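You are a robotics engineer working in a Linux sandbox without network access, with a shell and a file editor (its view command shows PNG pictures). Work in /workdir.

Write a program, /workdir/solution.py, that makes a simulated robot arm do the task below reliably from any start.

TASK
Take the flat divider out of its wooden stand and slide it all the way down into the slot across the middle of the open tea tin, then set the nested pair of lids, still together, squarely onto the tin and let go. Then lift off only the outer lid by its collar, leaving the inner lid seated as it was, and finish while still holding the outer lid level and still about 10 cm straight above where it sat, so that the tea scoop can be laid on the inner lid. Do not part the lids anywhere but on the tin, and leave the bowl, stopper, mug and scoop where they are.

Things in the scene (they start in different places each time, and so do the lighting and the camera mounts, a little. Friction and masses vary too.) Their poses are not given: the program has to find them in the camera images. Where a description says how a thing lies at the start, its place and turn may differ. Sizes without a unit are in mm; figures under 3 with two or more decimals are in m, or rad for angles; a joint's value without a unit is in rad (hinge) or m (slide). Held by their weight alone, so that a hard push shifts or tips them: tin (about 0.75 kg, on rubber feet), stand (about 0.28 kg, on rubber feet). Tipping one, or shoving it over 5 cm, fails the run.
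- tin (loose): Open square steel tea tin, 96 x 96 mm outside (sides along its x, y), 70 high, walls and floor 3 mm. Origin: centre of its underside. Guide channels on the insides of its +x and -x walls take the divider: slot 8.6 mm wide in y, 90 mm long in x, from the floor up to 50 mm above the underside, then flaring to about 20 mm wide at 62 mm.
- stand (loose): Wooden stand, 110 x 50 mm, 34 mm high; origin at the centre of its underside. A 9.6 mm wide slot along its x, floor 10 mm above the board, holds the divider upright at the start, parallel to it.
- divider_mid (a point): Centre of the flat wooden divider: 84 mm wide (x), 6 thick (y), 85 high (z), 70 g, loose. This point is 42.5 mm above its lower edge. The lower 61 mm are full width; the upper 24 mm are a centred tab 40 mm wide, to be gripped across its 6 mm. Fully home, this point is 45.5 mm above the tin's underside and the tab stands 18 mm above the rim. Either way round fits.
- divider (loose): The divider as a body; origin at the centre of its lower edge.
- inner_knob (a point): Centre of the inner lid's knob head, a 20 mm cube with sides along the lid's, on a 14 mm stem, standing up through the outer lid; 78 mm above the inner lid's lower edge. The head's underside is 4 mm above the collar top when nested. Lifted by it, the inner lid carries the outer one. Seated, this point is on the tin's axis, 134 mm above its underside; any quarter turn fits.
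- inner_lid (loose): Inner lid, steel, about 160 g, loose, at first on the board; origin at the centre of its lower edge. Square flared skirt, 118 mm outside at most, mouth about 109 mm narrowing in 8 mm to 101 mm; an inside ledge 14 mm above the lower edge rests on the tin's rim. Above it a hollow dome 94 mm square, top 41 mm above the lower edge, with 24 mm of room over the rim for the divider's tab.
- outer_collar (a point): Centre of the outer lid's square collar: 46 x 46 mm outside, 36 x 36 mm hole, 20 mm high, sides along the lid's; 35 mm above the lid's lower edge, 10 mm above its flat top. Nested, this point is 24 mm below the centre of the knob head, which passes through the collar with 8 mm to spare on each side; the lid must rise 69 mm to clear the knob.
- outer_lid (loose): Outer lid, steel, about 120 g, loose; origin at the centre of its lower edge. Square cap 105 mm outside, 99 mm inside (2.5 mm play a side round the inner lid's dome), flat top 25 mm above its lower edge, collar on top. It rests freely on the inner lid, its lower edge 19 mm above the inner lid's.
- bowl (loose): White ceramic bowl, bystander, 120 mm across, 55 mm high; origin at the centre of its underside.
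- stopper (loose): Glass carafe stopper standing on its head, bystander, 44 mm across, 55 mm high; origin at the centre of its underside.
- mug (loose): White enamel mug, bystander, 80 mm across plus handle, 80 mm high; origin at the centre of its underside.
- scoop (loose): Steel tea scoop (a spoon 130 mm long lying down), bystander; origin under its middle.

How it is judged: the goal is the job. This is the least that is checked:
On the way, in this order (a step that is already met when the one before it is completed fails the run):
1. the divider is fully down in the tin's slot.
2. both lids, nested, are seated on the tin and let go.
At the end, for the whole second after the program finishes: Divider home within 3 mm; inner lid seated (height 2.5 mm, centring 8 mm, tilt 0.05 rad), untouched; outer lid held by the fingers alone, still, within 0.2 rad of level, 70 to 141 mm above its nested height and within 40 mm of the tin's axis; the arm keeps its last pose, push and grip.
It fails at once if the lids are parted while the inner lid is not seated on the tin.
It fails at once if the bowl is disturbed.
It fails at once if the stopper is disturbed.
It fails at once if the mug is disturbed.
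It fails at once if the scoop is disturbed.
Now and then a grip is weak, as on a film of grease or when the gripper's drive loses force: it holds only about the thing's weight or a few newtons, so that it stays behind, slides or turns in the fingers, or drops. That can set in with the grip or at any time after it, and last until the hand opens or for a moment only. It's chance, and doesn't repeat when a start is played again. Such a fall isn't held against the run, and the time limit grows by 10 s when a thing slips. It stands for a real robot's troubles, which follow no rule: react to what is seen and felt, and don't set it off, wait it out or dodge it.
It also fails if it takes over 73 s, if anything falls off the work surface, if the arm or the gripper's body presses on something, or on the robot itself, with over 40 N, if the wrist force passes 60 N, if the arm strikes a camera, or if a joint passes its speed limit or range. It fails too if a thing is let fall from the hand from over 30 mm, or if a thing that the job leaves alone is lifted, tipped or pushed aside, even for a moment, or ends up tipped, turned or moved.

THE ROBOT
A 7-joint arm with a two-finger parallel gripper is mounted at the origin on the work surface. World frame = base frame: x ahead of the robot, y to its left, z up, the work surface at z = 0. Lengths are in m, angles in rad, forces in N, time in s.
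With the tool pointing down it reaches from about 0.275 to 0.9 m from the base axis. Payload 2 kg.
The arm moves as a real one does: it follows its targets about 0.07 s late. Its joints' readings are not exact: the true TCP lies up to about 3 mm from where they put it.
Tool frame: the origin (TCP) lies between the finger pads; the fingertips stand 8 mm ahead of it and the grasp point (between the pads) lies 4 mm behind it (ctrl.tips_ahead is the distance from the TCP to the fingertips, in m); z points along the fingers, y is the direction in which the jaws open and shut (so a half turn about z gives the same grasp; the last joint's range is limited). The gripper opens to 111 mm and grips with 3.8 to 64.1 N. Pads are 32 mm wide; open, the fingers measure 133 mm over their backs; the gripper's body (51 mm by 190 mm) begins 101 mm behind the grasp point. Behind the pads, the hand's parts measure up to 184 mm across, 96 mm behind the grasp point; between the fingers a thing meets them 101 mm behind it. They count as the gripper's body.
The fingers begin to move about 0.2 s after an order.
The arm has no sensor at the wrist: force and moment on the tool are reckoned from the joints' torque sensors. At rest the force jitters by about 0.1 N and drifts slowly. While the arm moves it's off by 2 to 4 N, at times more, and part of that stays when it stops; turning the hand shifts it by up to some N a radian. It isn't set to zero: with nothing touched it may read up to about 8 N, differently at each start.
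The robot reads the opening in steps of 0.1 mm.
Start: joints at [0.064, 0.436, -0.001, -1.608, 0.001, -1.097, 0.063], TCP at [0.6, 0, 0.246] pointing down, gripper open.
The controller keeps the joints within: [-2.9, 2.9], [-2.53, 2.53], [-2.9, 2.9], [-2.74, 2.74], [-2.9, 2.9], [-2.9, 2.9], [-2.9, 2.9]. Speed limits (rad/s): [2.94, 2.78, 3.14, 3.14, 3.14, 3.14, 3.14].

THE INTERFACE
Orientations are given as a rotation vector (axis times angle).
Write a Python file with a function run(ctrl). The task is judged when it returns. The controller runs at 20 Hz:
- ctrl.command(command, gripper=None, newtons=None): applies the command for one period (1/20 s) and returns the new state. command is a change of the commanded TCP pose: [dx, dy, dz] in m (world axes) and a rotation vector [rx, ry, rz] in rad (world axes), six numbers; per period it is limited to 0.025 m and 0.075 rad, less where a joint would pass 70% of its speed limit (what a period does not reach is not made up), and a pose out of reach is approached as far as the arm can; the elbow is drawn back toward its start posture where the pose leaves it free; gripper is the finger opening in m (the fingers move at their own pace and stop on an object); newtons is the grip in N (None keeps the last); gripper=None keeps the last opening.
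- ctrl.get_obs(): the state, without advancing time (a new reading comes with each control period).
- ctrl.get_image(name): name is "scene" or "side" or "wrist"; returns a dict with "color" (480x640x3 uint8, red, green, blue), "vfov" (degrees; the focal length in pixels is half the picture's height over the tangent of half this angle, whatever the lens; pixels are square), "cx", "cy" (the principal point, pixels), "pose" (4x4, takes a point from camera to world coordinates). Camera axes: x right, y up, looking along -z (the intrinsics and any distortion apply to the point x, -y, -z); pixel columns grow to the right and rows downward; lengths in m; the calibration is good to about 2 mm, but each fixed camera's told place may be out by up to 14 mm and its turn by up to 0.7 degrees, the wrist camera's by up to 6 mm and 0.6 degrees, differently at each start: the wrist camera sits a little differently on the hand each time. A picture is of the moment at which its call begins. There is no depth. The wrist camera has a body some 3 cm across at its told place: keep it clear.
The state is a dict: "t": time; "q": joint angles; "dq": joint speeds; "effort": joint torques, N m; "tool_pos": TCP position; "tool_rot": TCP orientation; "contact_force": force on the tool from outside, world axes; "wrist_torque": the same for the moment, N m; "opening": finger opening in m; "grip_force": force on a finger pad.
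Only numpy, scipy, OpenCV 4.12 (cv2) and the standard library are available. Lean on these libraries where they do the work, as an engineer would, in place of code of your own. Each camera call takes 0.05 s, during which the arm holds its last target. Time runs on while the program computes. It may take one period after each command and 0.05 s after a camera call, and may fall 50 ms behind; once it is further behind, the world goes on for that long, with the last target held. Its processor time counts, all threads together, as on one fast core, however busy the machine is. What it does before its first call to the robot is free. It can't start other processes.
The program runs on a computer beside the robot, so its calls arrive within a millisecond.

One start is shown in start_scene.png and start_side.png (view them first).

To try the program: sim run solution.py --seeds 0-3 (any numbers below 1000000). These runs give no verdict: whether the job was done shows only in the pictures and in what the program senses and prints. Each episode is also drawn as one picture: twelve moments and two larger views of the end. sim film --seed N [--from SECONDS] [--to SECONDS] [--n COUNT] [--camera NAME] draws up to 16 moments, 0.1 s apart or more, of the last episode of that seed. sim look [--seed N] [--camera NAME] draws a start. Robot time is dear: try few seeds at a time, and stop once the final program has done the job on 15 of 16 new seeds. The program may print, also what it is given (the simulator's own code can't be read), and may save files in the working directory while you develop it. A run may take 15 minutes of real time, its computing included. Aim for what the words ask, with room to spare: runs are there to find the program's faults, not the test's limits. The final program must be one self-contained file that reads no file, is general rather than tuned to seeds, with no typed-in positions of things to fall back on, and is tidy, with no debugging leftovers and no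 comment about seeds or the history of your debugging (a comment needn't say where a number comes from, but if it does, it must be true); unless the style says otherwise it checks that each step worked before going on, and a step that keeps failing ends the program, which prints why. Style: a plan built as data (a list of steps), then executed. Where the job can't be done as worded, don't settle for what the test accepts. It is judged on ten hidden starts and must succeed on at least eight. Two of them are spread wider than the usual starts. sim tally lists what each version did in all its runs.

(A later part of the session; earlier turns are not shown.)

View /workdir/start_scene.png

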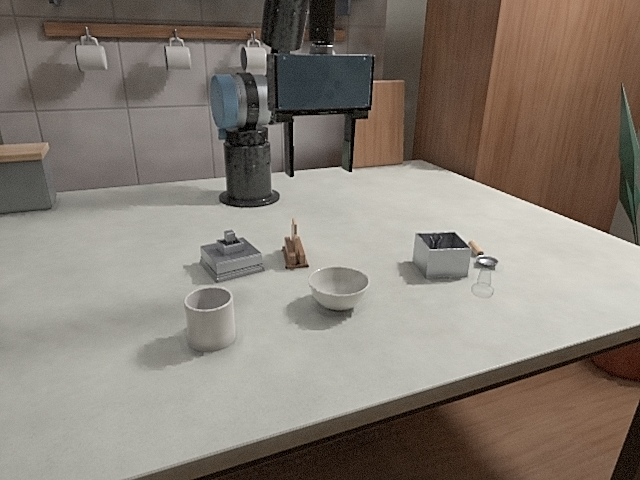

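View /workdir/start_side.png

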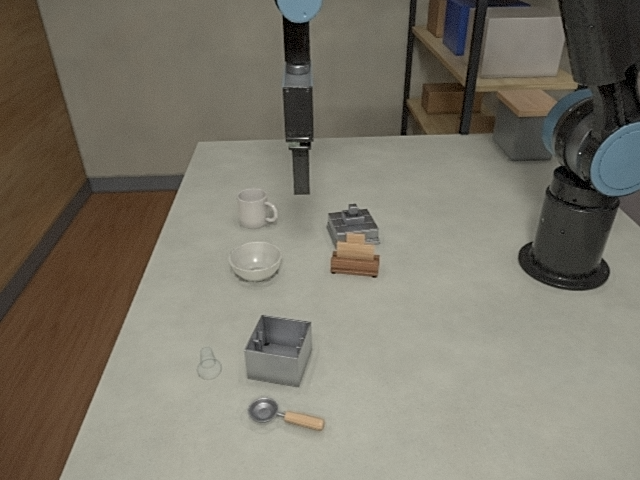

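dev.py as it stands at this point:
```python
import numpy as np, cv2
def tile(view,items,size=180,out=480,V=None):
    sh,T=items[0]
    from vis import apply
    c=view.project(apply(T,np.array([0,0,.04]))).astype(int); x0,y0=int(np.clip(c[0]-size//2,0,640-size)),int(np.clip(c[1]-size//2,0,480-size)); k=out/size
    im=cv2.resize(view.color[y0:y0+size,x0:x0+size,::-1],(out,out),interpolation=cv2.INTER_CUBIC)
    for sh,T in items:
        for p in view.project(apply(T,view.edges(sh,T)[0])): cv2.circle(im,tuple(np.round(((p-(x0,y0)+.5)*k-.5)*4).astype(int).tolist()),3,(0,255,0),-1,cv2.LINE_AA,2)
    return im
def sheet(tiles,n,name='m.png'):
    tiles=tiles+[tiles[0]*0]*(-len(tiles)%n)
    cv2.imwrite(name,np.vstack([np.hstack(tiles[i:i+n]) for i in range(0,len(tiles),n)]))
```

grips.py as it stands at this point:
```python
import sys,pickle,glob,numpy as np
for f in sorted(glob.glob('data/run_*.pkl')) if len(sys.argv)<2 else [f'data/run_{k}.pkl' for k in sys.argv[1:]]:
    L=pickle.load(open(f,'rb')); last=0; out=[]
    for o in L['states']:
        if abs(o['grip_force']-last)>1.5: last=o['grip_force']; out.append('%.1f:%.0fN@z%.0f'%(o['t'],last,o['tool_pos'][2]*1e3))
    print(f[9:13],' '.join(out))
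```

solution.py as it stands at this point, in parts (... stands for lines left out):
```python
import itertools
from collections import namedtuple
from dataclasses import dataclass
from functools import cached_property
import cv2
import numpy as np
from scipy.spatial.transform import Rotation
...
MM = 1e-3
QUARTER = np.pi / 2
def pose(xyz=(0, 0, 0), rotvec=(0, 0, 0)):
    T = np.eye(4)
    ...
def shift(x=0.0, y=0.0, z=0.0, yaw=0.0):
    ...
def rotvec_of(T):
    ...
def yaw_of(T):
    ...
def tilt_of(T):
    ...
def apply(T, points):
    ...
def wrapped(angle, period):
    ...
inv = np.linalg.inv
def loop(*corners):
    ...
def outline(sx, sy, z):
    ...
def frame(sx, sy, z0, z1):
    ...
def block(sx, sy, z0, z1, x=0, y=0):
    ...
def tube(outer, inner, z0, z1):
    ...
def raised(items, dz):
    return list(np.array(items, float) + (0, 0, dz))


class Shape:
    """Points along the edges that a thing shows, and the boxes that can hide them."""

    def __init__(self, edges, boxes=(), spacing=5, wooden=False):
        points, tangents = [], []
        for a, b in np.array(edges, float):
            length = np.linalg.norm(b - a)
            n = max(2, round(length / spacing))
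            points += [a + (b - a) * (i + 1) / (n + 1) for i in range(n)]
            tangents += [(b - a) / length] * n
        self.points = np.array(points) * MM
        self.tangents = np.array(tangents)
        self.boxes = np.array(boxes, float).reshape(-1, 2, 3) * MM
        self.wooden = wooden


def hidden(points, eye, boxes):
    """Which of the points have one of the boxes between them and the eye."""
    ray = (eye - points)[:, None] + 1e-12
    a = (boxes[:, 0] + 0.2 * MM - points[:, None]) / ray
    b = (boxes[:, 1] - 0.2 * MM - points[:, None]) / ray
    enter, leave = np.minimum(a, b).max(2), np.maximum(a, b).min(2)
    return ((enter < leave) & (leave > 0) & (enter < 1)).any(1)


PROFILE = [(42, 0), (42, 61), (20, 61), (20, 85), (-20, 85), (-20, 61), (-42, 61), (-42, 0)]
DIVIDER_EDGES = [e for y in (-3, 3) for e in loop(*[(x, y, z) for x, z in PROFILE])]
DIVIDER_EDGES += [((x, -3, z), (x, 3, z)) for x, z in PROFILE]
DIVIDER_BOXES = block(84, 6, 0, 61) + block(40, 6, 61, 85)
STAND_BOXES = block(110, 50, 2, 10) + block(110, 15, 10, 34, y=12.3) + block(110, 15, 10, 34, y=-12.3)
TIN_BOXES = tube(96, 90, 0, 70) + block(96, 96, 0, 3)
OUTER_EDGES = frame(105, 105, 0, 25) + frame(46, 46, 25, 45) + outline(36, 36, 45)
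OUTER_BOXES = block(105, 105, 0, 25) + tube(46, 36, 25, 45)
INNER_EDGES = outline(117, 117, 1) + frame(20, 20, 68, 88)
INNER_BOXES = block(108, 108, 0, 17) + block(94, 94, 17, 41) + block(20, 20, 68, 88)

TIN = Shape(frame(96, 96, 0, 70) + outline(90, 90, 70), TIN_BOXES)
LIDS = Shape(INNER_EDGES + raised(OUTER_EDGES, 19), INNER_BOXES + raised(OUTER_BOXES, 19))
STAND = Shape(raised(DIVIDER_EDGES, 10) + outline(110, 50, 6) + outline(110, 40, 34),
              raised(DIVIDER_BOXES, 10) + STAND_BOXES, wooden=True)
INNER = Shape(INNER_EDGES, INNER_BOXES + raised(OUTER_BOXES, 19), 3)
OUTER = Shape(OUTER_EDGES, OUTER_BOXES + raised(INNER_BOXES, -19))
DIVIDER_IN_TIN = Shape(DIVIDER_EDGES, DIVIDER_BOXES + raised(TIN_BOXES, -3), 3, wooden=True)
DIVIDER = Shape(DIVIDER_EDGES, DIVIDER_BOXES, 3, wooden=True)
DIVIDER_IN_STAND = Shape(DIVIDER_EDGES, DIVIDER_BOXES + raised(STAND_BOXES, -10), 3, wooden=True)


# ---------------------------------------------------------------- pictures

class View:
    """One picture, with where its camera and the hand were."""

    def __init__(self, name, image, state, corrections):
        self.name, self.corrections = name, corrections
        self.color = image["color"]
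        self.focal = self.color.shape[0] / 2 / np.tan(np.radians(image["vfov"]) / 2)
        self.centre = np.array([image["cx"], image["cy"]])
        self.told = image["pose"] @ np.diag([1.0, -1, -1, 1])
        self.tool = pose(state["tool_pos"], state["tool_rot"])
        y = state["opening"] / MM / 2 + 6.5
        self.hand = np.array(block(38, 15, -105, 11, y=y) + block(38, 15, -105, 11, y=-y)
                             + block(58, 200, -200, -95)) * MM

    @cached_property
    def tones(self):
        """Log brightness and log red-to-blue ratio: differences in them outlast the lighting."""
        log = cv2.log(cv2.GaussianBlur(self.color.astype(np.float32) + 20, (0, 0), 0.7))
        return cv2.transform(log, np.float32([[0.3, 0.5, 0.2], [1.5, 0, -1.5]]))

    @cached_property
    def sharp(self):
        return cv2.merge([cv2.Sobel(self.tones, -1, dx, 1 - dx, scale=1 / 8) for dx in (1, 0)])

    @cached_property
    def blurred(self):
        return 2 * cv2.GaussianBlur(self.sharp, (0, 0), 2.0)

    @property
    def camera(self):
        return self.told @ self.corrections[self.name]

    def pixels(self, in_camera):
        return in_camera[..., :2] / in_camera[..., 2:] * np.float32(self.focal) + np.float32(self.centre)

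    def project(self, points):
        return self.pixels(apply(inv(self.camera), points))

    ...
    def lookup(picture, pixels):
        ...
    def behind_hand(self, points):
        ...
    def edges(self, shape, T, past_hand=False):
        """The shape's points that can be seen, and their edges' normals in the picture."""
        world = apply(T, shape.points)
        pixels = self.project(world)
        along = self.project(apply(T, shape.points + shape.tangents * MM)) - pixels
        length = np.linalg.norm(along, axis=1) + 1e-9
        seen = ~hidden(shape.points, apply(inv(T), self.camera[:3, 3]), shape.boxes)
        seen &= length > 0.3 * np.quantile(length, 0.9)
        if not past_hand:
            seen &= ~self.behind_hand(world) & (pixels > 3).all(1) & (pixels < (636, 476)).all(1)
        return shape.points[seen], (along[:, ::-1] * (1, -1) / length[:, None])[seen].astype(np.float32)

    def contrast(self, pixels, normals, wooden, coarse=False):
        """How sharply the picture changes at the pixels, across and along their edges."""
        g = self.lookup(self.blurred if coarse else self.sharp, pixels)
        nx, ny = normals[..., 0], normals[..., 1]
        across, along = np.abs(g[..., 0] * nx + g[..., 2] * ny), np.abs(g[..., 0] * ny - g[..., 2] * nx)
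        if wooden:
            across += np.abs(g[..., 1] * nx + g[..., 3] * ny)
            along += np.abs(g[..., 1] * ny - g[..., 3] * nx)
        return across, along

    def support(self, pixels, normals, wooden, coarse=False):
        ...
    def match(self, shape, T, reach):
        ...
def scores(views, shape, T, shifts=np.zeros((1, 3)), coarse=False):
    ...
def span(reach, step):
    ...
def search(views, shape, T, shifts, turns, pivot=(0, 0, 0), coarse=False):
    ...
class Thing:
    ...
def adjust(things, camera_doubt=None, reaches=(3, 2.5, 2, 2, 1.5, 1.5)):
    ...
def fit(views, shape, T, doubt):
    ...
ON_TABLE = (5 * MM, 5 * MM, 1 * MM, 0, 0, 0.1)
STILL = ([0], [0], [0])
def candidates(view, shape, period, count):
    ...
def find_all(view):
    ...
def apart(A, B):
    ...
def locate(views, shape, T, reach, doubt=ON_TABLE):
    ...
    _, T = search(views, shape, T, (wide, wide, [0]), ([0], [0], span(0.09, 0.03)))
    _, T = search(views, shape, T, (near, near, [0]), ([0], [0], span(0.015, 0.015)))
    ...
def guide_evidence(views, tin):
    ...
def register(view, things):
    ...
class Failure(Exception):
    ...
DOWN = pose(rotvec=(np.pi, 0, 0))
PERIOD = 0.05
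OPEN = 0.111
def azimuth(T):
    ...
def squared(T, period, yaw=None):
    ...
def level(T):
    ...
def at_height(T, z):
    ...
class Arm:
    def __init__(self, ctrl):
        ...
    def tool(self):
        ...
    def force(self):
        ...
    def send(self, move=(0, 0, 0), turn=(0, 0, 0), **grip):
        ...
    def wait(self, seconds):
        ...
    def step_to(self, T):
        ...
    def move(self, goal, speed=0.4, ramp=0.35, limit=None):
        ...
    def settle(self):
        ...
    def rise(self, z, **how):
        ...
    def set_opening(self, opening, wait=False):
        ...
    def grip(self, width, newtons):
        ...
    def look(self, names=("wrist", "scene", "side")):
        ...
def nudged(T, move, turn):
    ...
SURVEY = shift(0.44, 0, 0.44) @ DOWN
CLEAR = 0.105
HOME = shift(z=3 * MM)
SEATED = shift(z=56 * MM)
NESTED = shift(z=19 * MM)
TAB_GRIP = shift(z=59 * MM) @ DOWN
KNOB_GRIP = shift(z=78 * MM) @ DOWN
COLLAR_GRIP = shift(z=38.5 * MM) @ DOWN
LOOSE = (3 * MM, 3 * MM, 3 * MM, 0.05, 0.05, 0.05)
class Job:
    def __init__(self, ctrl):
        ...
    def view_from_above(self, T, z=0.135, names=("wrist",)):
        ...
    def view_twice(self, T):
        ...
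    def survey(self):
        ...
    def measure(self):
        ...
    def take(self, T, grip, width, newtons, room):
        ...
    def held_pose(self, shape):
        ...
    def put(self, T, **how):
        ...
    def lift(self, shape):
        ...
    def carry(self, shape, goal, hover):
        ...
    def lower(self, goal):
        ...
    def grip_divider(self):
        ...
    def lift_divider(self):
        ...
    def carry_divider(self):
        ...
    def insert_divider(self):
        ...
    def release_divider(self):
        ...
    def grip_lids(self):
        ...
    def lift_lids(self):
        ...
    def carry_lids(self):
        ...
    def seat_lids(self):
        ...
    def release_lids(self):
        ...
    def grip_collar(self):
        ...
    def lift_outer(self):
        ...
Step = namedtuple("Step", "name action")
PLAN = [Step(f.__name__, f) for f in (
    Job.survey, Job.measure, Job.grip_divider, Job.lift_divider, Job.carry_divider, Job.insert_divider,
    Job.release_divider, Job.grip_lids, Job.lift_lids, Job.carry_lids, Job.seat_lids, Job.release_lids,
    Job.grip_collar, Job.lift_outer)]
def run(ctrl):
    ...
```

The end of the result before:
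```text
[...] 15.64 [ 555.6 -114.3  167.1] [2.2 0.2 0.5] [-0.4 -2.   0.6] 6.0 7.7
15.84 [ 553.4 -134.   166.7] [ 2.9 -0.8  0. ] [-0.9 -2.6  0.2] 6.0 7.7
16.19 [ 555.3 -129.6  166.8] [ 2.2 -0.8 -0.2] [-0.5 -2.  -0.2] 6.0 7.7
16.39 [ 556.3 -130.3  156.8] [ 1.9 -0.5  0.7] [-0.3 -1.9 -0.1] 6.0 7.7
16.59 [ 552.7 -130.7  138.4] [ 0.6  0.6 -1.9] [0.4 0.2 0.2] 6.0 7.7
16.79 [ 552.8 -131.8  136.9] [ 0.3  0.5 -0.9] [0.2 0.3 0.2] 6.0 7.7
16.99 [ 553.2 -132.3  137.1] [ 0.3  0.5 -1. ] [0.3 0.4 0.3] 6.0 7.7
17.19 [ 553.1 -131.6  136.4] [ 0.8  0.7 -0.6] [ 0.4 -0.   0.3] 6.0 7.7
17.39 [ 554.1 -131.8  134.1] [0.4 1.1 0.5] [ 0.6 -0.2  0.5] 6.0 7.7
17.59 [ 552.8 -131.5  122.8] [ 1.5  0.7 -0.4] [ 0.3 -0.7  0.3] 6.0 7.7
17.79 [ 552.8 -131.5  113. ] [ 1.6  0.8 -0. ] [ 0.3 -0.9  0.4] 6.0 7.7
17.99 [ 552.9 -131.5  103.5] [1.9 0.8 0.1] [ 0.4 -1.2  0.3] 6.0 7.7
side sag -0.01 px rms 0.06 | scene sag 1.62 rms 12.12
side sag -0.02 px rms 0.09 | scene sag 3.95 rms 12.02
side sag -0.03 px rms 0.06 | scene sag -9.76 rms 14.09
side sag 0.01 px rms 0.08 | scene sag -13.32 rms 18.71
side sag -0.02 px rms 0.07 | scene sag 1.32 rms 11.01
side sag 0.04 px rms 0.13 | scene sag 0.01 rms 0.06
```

```bash
cd /workdir; python3 - <<'E'
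s=open('solution.py').read()
a=s.index("    @cached_property\n    def tones"); b=s.index("    @cached_property\n    def blurred")
s=s[:a]+'''    @cached_property
    def tones(self):
        """Brightness, and warmth (red less blue), which marks the wood."""
        smooth = cv2.GaussianBlur(self.color.astype(np.float32), (0, 0), 0.7)
        return cv2.transform(smooth, np.float32([[0.3, 0.5, 0.2], [1.5, 0, -1.5]]))

    @cached_property
    def sharp(self):
        """Gradients of both tones, relative to the brightness nearby."""
        slopes = cv2.merge([cv2.Sobel(self.tones, -1, dx, 1 - dx, scale=1 / 8) for dx in (1, 0)])
        return slopes / (cv2.blur(self.tones[..., 0], (15, 15)) + 20)[..., None]

'''+s[b:]
a=s.index("        if not past_hand:"); b=s.index("    def contrast")
s=s[:a]+'''        if not past_hand:
            seen &= ~self.behind_hand(world) & (pixels > 3).all(1) & (pixels < (636, 476)).all(1)
        normals = along[:, ::-1] * (1, -1) / length[:, None]
        if shape.wooden:
            # Only the silhouette of a wooden part shows well; its normals are made to point inward.
            aside = np.c_[normals, np.zeros(len(normals))] @ (inv(T) @ self.camera)[:3, :3].T * 0.6 * MM
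            beyond = 2 * shape.points - eye
            plus, minus = (hidden(beyond + s * aside, eye + s * aside, shape.solid) for s in (1, -1))
            seen &= plus != minus
            normals[minus] *= -1
        return shape.points[seen], normals[seen].astype(np.float32)

'''+s[b:]
s=s.replace("        seen = ~hidden(shape.points, apply(inv(T), self.camera[:3, 3]), shape.boxes)","        eye = apply(inv(T), self.camera[:3, 3])\n        seen = ~hidden(shape.points, eye, shape.boxes)")
s=s.replace("across += np.abs(g[..., 1] * nx + g[..., 3] * ny)","across += np.maximum(g[..., 1] * nx + g[..., 3] * ny, 0)")
s=s.replace("def __init__(self, edges, boxes=(), spacing=5, wooden=False):","def __init__(self, edges, solid, around=(), spacing=5, wooden=False):")
s=s.replace("        self.boxes = np.array(boxes, float).reshape(-1, 2, 3) * MM\n","        self.solid = np.array(solid) * MM\n        self.boxes = np.array([*solid, *around]) * MM\n")
a=s.index("TIN = Shape("); b=s.index("# ---------------------------------------------------------------- pictures")
s=s[:a]+'''TIN = Shape(frame(96, 96, 0, 70) + outline(90, 90, 70), TIN_BOXES)
LIDS = Shape(INNER_EDGES + raised(OUTER_EDGES, 19), INNER_BOXES + raised(OUTER_BOXES, 19))
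INNER = Shape(INNER_EDGES, INNER_BOXES, raised(OUTER_BOXES, 19), 3)
OUTER = Shape(OUTER_EDGES, OUTER_BOXES, raised(INNER_BOXES, -19))
STAND = Shape(raised(DIVIDER_EDGES, 10) + frame(110, 50, 3, 10) + frame(110, 40, 10, 34),
              raised(DIVIDER_BOXES, 10) + STAND_BOXES, wooden=True)
DIVIDER = Shape(DIVIDER_EDGES, DIVIDER_BOXES, (), 2, wooden=True)
DIVIDER_IN_STAND = Shape(DIVIDER_EDGES, DIVIDER_BOXES, raised(STAND_BOXES, -10), 2, wooden=True)
DIVIDER_IN_TIN = Shape(DIVIDER_EDGES, DIVIDER_BOXES, raised(TIN_BOXES, -3), 2, wooden=True)


'''+s[b:]
s=s.replace("STAND_BOXES = block(110, 50, 2, 10)","STAND_BOXES = block(110, 50, 3, 10)")
open('solution.py','w').write(s)
E
cat > ev.py <<'E'
import sys,pickle,glob,time
from solution import *
import solution as S
from dev import sheet
np.set_printoptions(precision=1,suppress=True,linewidth=190)
fmt=lambda T:'%s%s'%(T[:3,3]*1e3,np.degrees(rotvec_of(T)))
def tile(view,sh,T,size,out=320):
    c=view.project(S.apply(T,np.array([0,0,.04]))).astype(int); x0,y0=int(np.clip(c[0]-size//2,0,640-size)),int(np.clip(c[1]-size//2,0,480-size)); k=out/size
    im=cv2.resize(view.color[y0:y0+size,x0:x0+size,::-1],(out,out),interpolation=cv2.INTER_CUBIC)
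    for p in view.project(S.apply(T,view.edges(sh,T)[0])): cv2.circle(im,tuple(np.round(((p-(x0,y0)+.5)*k-.5)*4).astype(int).tolist()),2,(0,255,0),-1,cv2.LINE_AA,2)
    return im
tiles=[]
for f in sorted(glob.glob('data/run_*.pkl')):
    L=pickle.load(open(f,'rb')); C={n:np.eye(4) for n in ('wrist','scene','side')}
    V=[View(n,im,o,C) for n,im,o in L['images']]
    tin,lids,stand=find_all(V[0])
    tv=V[4:6]; seen=[locate([v],TIN,tin,.02,(5*MM,)*3+(0,0,.1)) for v in tv]
    A=np.vstack([np.c_[v.camera[:3,:3],-np.eye(3)[:,:2]] for v in tv]); x=np.linalg.lstsq(A,-np.concatenate([T[:3,3] for T in seen]))[0]
    C['wrist']=shift(*x[:3])
    tin=Thing(TIN,shift(x[3],x[4],0,yaw_of(seen[0])),tv,ON_TABLE)
    lids=Thing(LIDS,locate(V[3:4],LIDS,at_height(lids,0),.02),V[3:4],ON_TABLE)
    stand=locate(V[6:8],STAND,at_height(stand,0),.02)
    div=Thing(DIVIDER_IN_STAND,locate(V[6:8],DIVIDER_IN_STAND,at_height(stand,.01),.004),V[6:8],ON_TABLE)
    things=[tin,lids,div]
    for v in V[1:3]: register(v,things)
    for t in things: t.views=t.views+V[1:3]
    adjust(things,{"wrist": (4 * MM,) * 3 + (0.005,) * 3}|{name: (8 * MM,) * 3 + (0.007,) * 3 for name in ("scene", "side")})
    print(f,'z',np.array([t.pose[2,3] for t in things])*1e3,*[fmt(T) for T in C.values()])
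    tiles+=[tile(V[i],STAND,stand,s) for i,s in ((6,200),(1,90),(2,90))]
    grips=[o for a,o in zip(L['states'],L['states'][4:]) if a['grip_force']>0]
    tool=pose(grips[0]['tool_pos'],grips[0]['tool_rot'])
    ih=inv(tool)@squared(div.pose,np.pi,yaw_of(tool))
    for k in (8,11):
        views=V[k:k+3]; T0=views[0].tool@ih
        _, T = search(views, DIVIDER, T0, (span(6 * MM, 2 * MM), [0], np.arange(-36, 5, 2) * MM),([0], span(0.42, 0.06), [0]), inv(ih)[:3,3])
        T = fit(views, DIVIDER, T, (3 * MM, 0.3 * MM, 3 * MM, 0.003, 0.05, 0.003))
        print('    hand',fmt(inv(T0)@T),np.array([scores([v],DIVIDER,T)[0] for v in views])*100)
    views=V[14:17]; T0=squared(tin.pose,QUARTER,yaw_of(views[0].tool))@HOME
    _, T = search(views, DIVIDER_IN_TIN, T0, (span(3 * MM, MM), span(2 * MM, MM), np.arange(-2, 30) * MM), STILL)
    T = fit(views, DIVIDER_IN_TIN, T, LOOSE)
    print('    home',fmt(inv(T0)@T),np.array([scores([v],DIVIDER_IN_TIN,T)[0] for v in views])*100)
    tiles+=[tile(v,DIVIDER_IN_TIN,T,s) for v,s in zip(views,(200,90,90))]
sheet(tiles[:36],6)
E
mkdir -p old; cp data/run_*.pkl old/; sed -i "s#data/run_#old/run_#" ev.py; python3 ev.py
```

View /workdir/m.png

```text
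old/run_07f8.pkl z [-0.3 -0.9 11.1] [-2.9 -2.3 -0.2][0.2 0.3 0.4] [15.2 17.2  2.9][-0.1 -0.6  0.1] [ 5.7 -0.7 -9. ][ 0.4 -0.4  0.3]
    hand [-1.  -0.4 -2.8][ 0.1 -0.3 -0.1] [66.2 72.3 52.7]
    hand [ 0.5 -0.4 -1.1][ 0.2 -0.  -0.2] [65.6 70.6 63.9]
    home [-1.1 -0.1 -1.7][1.2 0.2 0.1] [72.2 23.6 60.7]
old/run_0b35.pkl z [0.5 0.1 9.7] [-3. -1.  1.][0.1 0.2 0.4] [-0.6  3.4 -2.6][0.2 0.4 0.1] [-0.1 -3.5  1.6][-0.1 -0.2 -0.3]
    hand [-0.4  0.3  1.4][-0.1 -0.4 -0.1] [52.6 55.9 69.8]
    hand [-0.8  0.2  0.3][ 0.  -0.2 -0.1] [51.  53.7 62.8]
    home [-1.6 -0.   0. ][ 0.3  0.5 -0.2] [48.  28.1 33.8]
old/run_2287.pkl z [-0.6  0.3 10. ] [ 0.4  0.4 -0. ][0.3 0.1 0.4] [ 6.6  4.1 -9.8][-0.2 -0.5  0.3] [-3.1  0.7  1.9][ 0.1  0.4 -0.1]
    hand [-2.   0.6  1.5][-0.2  1.2 -0. ] [66.2 66.9 55.2]
    hand [-0.6  0.5  0.5][ 0.   0.2 -0.1] [69.5 66.5 63.1]
    home [-0.9  0.  -0.2][ 0.6  0.9 -0.5] [75.6 27.6 63.8]
old/run_2b42.pkl z [-0.2  1.4 10.9] [ 3.7 -1.5  0.1][0.1 0.1 0.2] [ 9.9 -1.1 -4.1][ 0.5 -0.3 -0.2] [ 3.4 -5.  -8.2][-0.2 -0.4 -0.2]
    hand [ 0.6 -0.1  0.9][ 0.1  0.9 -0.2] [65.7 56.9 61.2]
    hand [ 0.6 -0.3 -0.3][ 0.1  0.2 -0.1] [74.6 61.9 71.8]
    home [ 1.4 -0.1  0.8][ 0.3 -0.5  0.2] [71.  53.1 41.8]
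old/run_4e2b.pkl z [-0.1 -0.  10.6] [-1.8 -3.5 -3.4][0. 0. 0.] [  2.7   0.6 -11.3][-0.  -0.2  0.6] [ 8.  -4.3 -0.7][ 0.4  0.3 -0.6]
    hand [ 0.2 -0.3 -0.3][ 0.1  0.3 -0.1] [56.  66.4 54.1]
    hand [ 2.1 -0.4 -0.4][ 0.  -2.7 -0.1] [71.1 62.3 50.9]
    home [-1.3 -0.6 -0.2][ 0.   0.9 -0.6] [74.8 43.3 65. ]
old/run_4fbf.pkl z [-0.3  0.2 10.7] [-2.4  5.5 -2.3][ 0.1  0.1 -0.1] [2.9 3.8 0.5][ 0.1  0.3 -0.2] [ -2.7  -0.7 -11.7][ 0.1  0.1 -0.3]
    hand [ 0.5 -0.2 -1.2][ 0.   0.  -0.1] [65.2 63.1 53.4]
    hand [ 0.3 -0.3  0.9][ 0.1  1.  -0.1] [79.3 67.7 60.9]
    home [1.5 0.5 1.6][ 0.5 -0.1 -0.9] [77.1 42.7 58.9]
old/run_7081.pkl z [-0.5 -0.3 12.7] [-1.2  0.2  2.1][0.1 0.3 0.5] [ 5.9  3.5 -8.4][ 0.5 -0.2  0. ] [ 6.4 -6.8 -1.8][-0.6 -0.4 -0.5]
    hand [ 0.5 -0.3 -1.6][ 0.  -0.3 -0.1] [60.6 70.6 57.5]
    hand [ 0.1 -0.1 -0.9][ 0.   1.1 -0. ] [72.7 69.5 50. ]
    home [-1.1  0.6  2.6][ 0.8 -0.3 -0.4] [76.7 49.7 45.2]
old/run_909f.pkl z [-0.  -0.8 10.4] [-0.5  3.2 -4.8][0.2 0.  0.3] [ 6.3 12.2 -5.1][-0.1  0.1  0.1] [  2.3   1.1 -16.8][ 0.3 -0.  -0. ]
    hand [-0.   0.3 -0.8][-0.   0.4  0.1] [53.2 62.7 49.2]
    hand [-0.2  0.1  0.3][0.2 0.1 0.1] [65.4 61.1 54.1]
    home [-1.6  0.7 -0.7][ 0.9  1.3 -0. ] [71.9 42.1 59.9]
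```

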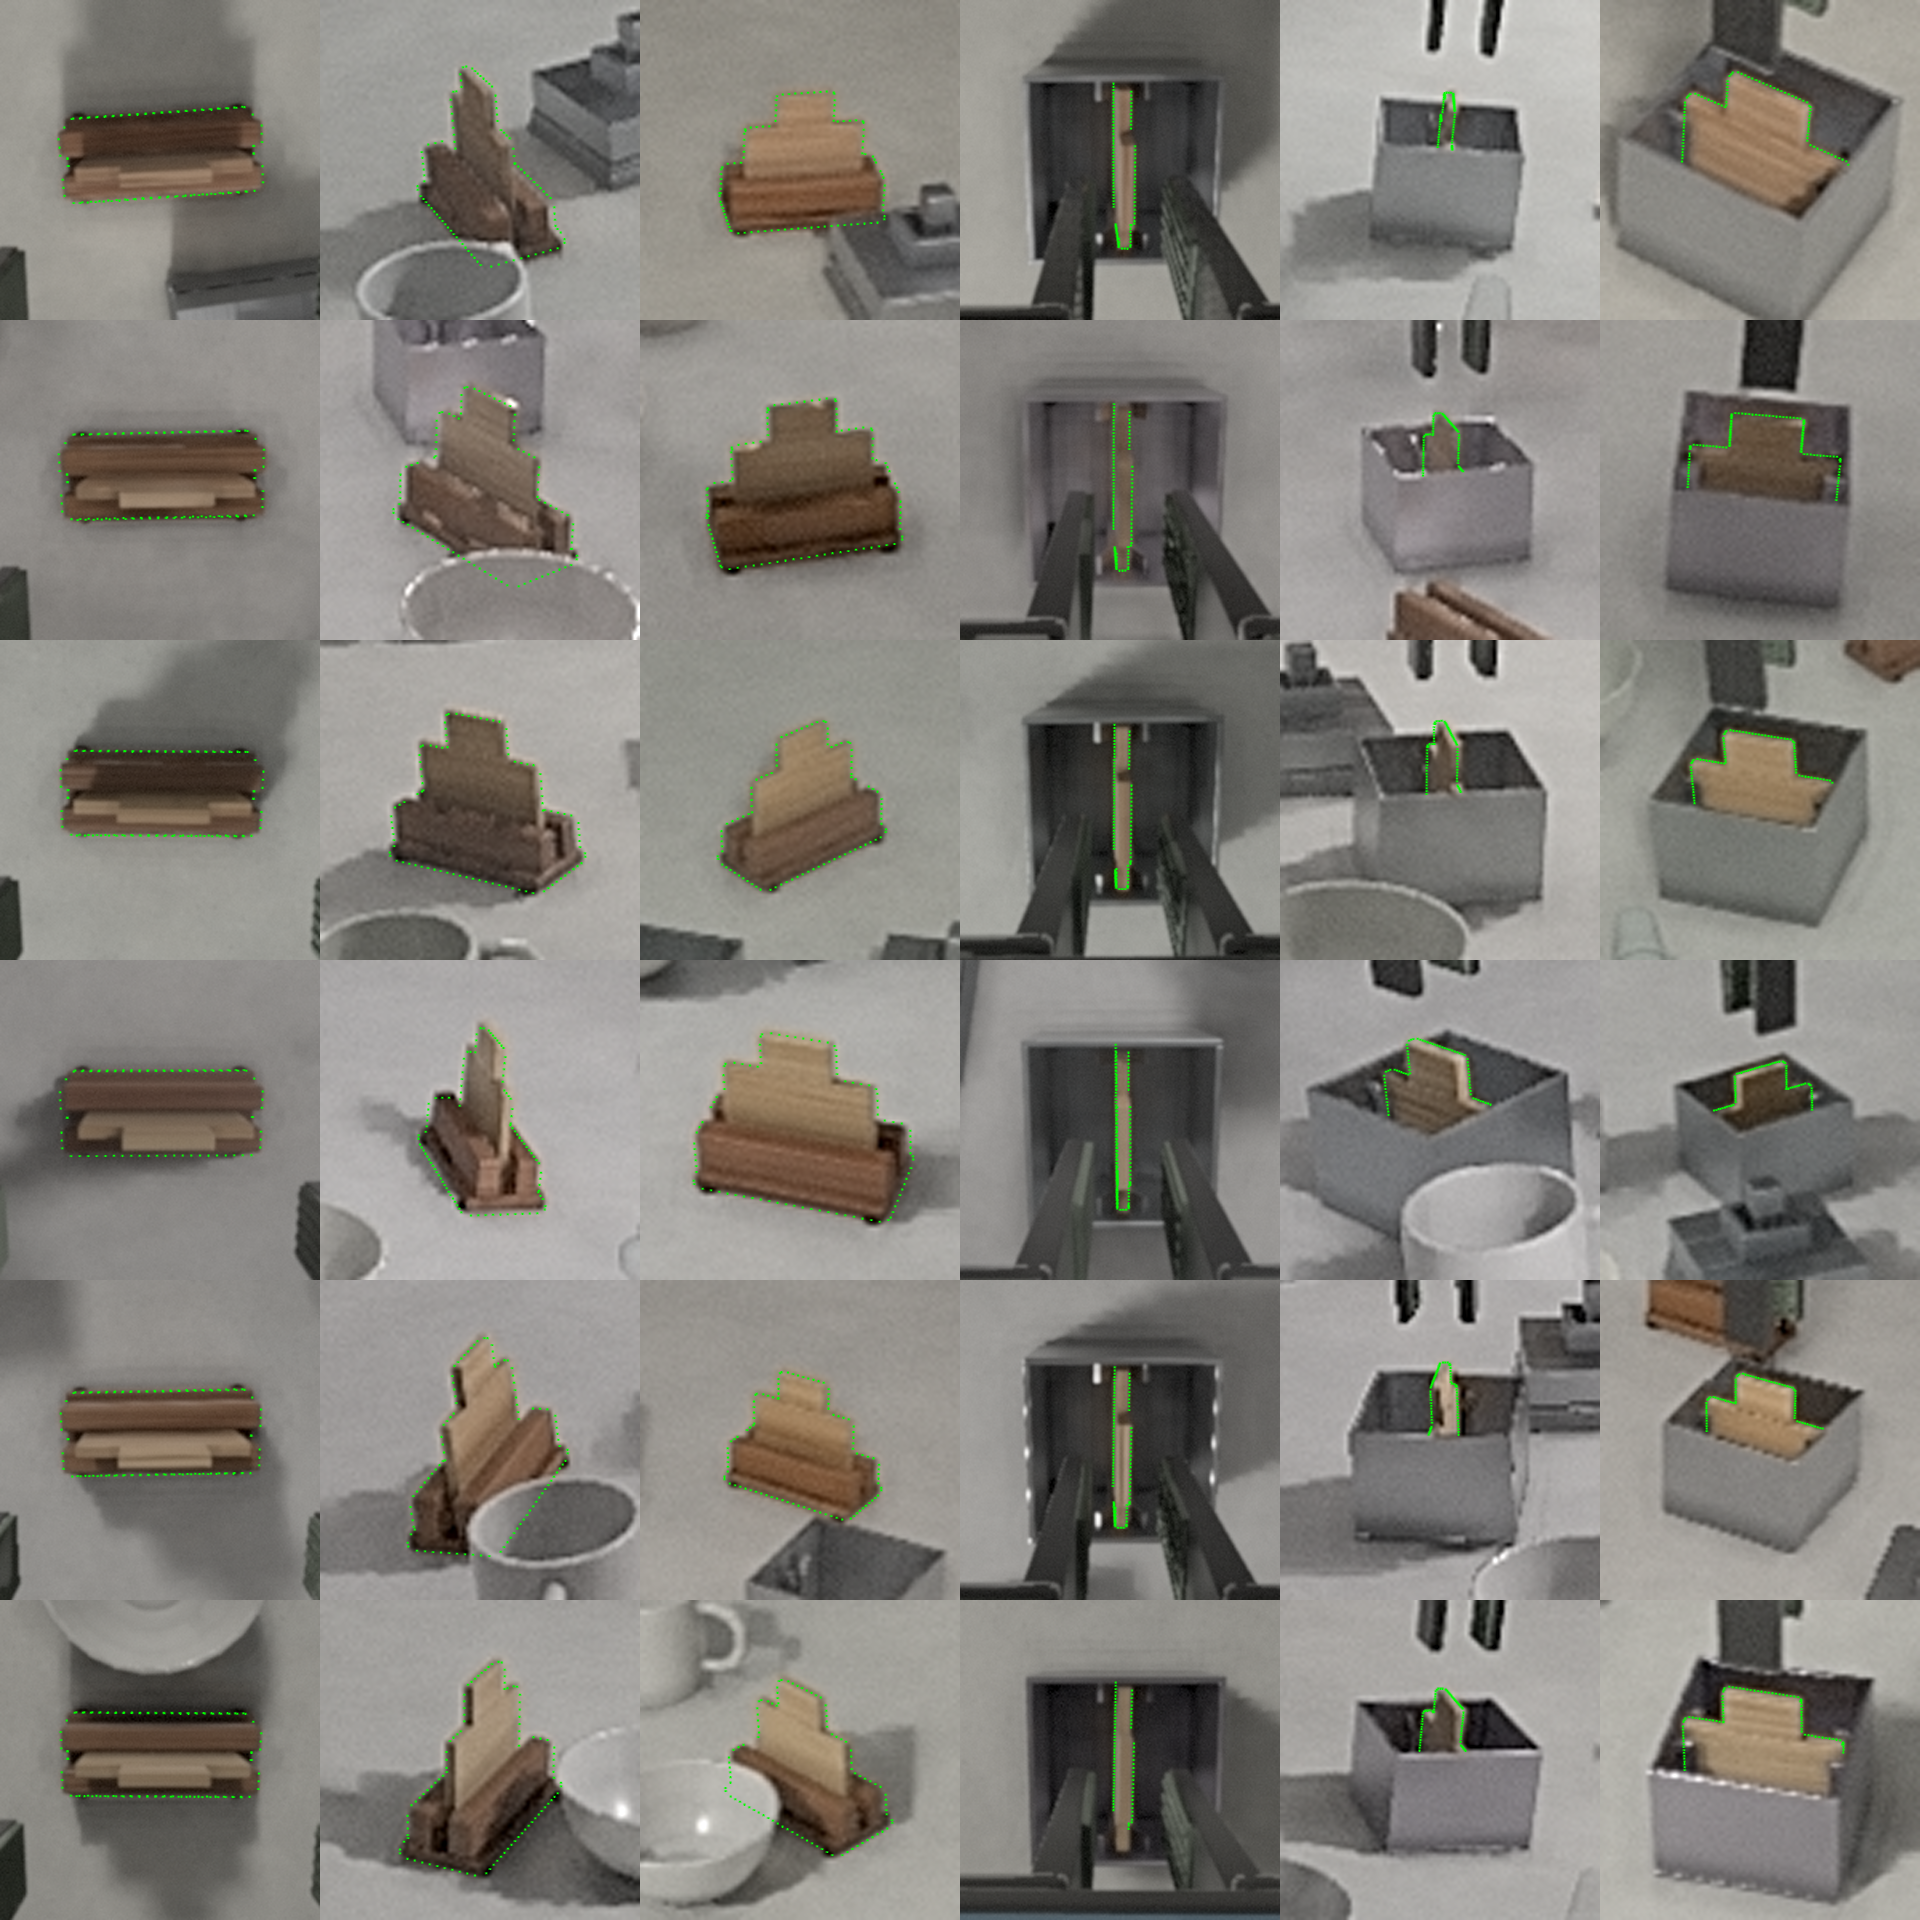

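```bash
cd /workdir; cat > t6.py <<'E'
import pickle,glob,cv2,numpy as np
from dev import sheet
tiles=[]
for f in sorted(glob.glob('data/sv_*')):
    d=pickle.load(open(f,'rb'))
    c=cv2.GaussianBlur(d[0]['color'].astype(np.float32),(0,0),1)
    c=c*(100/np.median(c[:250].reshape(-1,3),0))
    r,g,b=cv2.split(c); sat=(r-b)/(r+10); hue=(r-g)/np.maximum(r-b,1)
    im=d[0]['color'][...,::-1].copy(); m=sat>.2
    im[m]=cv2.applyColorMap(np.clip((hue-.3)/.5*255,0,255).astype('u1'),cv2.COLORMAP_JET)[m]
    tiles.append(im[30:260])
sheet(tiles,3)
from scipy.optimize import least_squares
from scipy.spatial.transform import Rotation as R
S=[o for f in glob.glob('old/run_*') for o in pickle.load(open(f,'rb'))['states'][::40]]
q=np.array([o['q'] for o in S]);p=np.array([o['tool_pos'] for o in S])
print(q.min(0),q.max(0))
def fk(q,x,sg):
    Rm=R.identity(len(q)); P=np.zeros((len(q),3))
    for i in range(7):
        P=P+Rm.apply(x[3*i:3*i+3]); Rm=Rm*R.from_rotvec(np.outer(q[:,i]*sg[i],[0,0,1] if i%2==0 else [0,1,0]))
    return P+Rm.apply(x[21:24]),Rm
sg=[1,1,1,-1,1,-1,1]
x0=np.zeros(24);x0[[2,8,14,23]]=[.3,.4,.4,.3]
r=least_squares(lambda x:np.r_[(fk(q,x,sg)[0]-p).ravel(),1e-4*(x-x0)],x0); print(r.x.round(3).reshape(-1,3),np.abs(r.fun).max())
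print((fk(q,r.x,sg)[1].inv()*R.from_rotvec([o['tool_rot'] for o in S])).as_rotvec()[::40].round(3))
E
python3 t6.py
```

View /workdir/m.png

```text
[-0.54102633  0.19420155 -0.40326493 -2.1247274  -0.14140704 -1.09712372
 -1.35080548] [ 0.81695593  0.74682172  0.20891047 -1.49131494  0.26658926 -0.54169528
  2.48154927]
[[ 0.     0.     0.304]
 [-0.     0.045  0.004]
 [ 0.     0.045  0.464]
 [-0.    -0.039  0.064]
 [-0.    -0.039  0.411]
 [ 0.    -0.025  0.011]
 [-0.    -0.025  0.024]
 [-0.    -0.     0.324]] 6.4095006678180765e-06
[[ 0.     0.     3.142]
 [-0.    -0.     3.142]
 [ 0.     0.     3.142]
 [-0.    -0.     3.142]]
```

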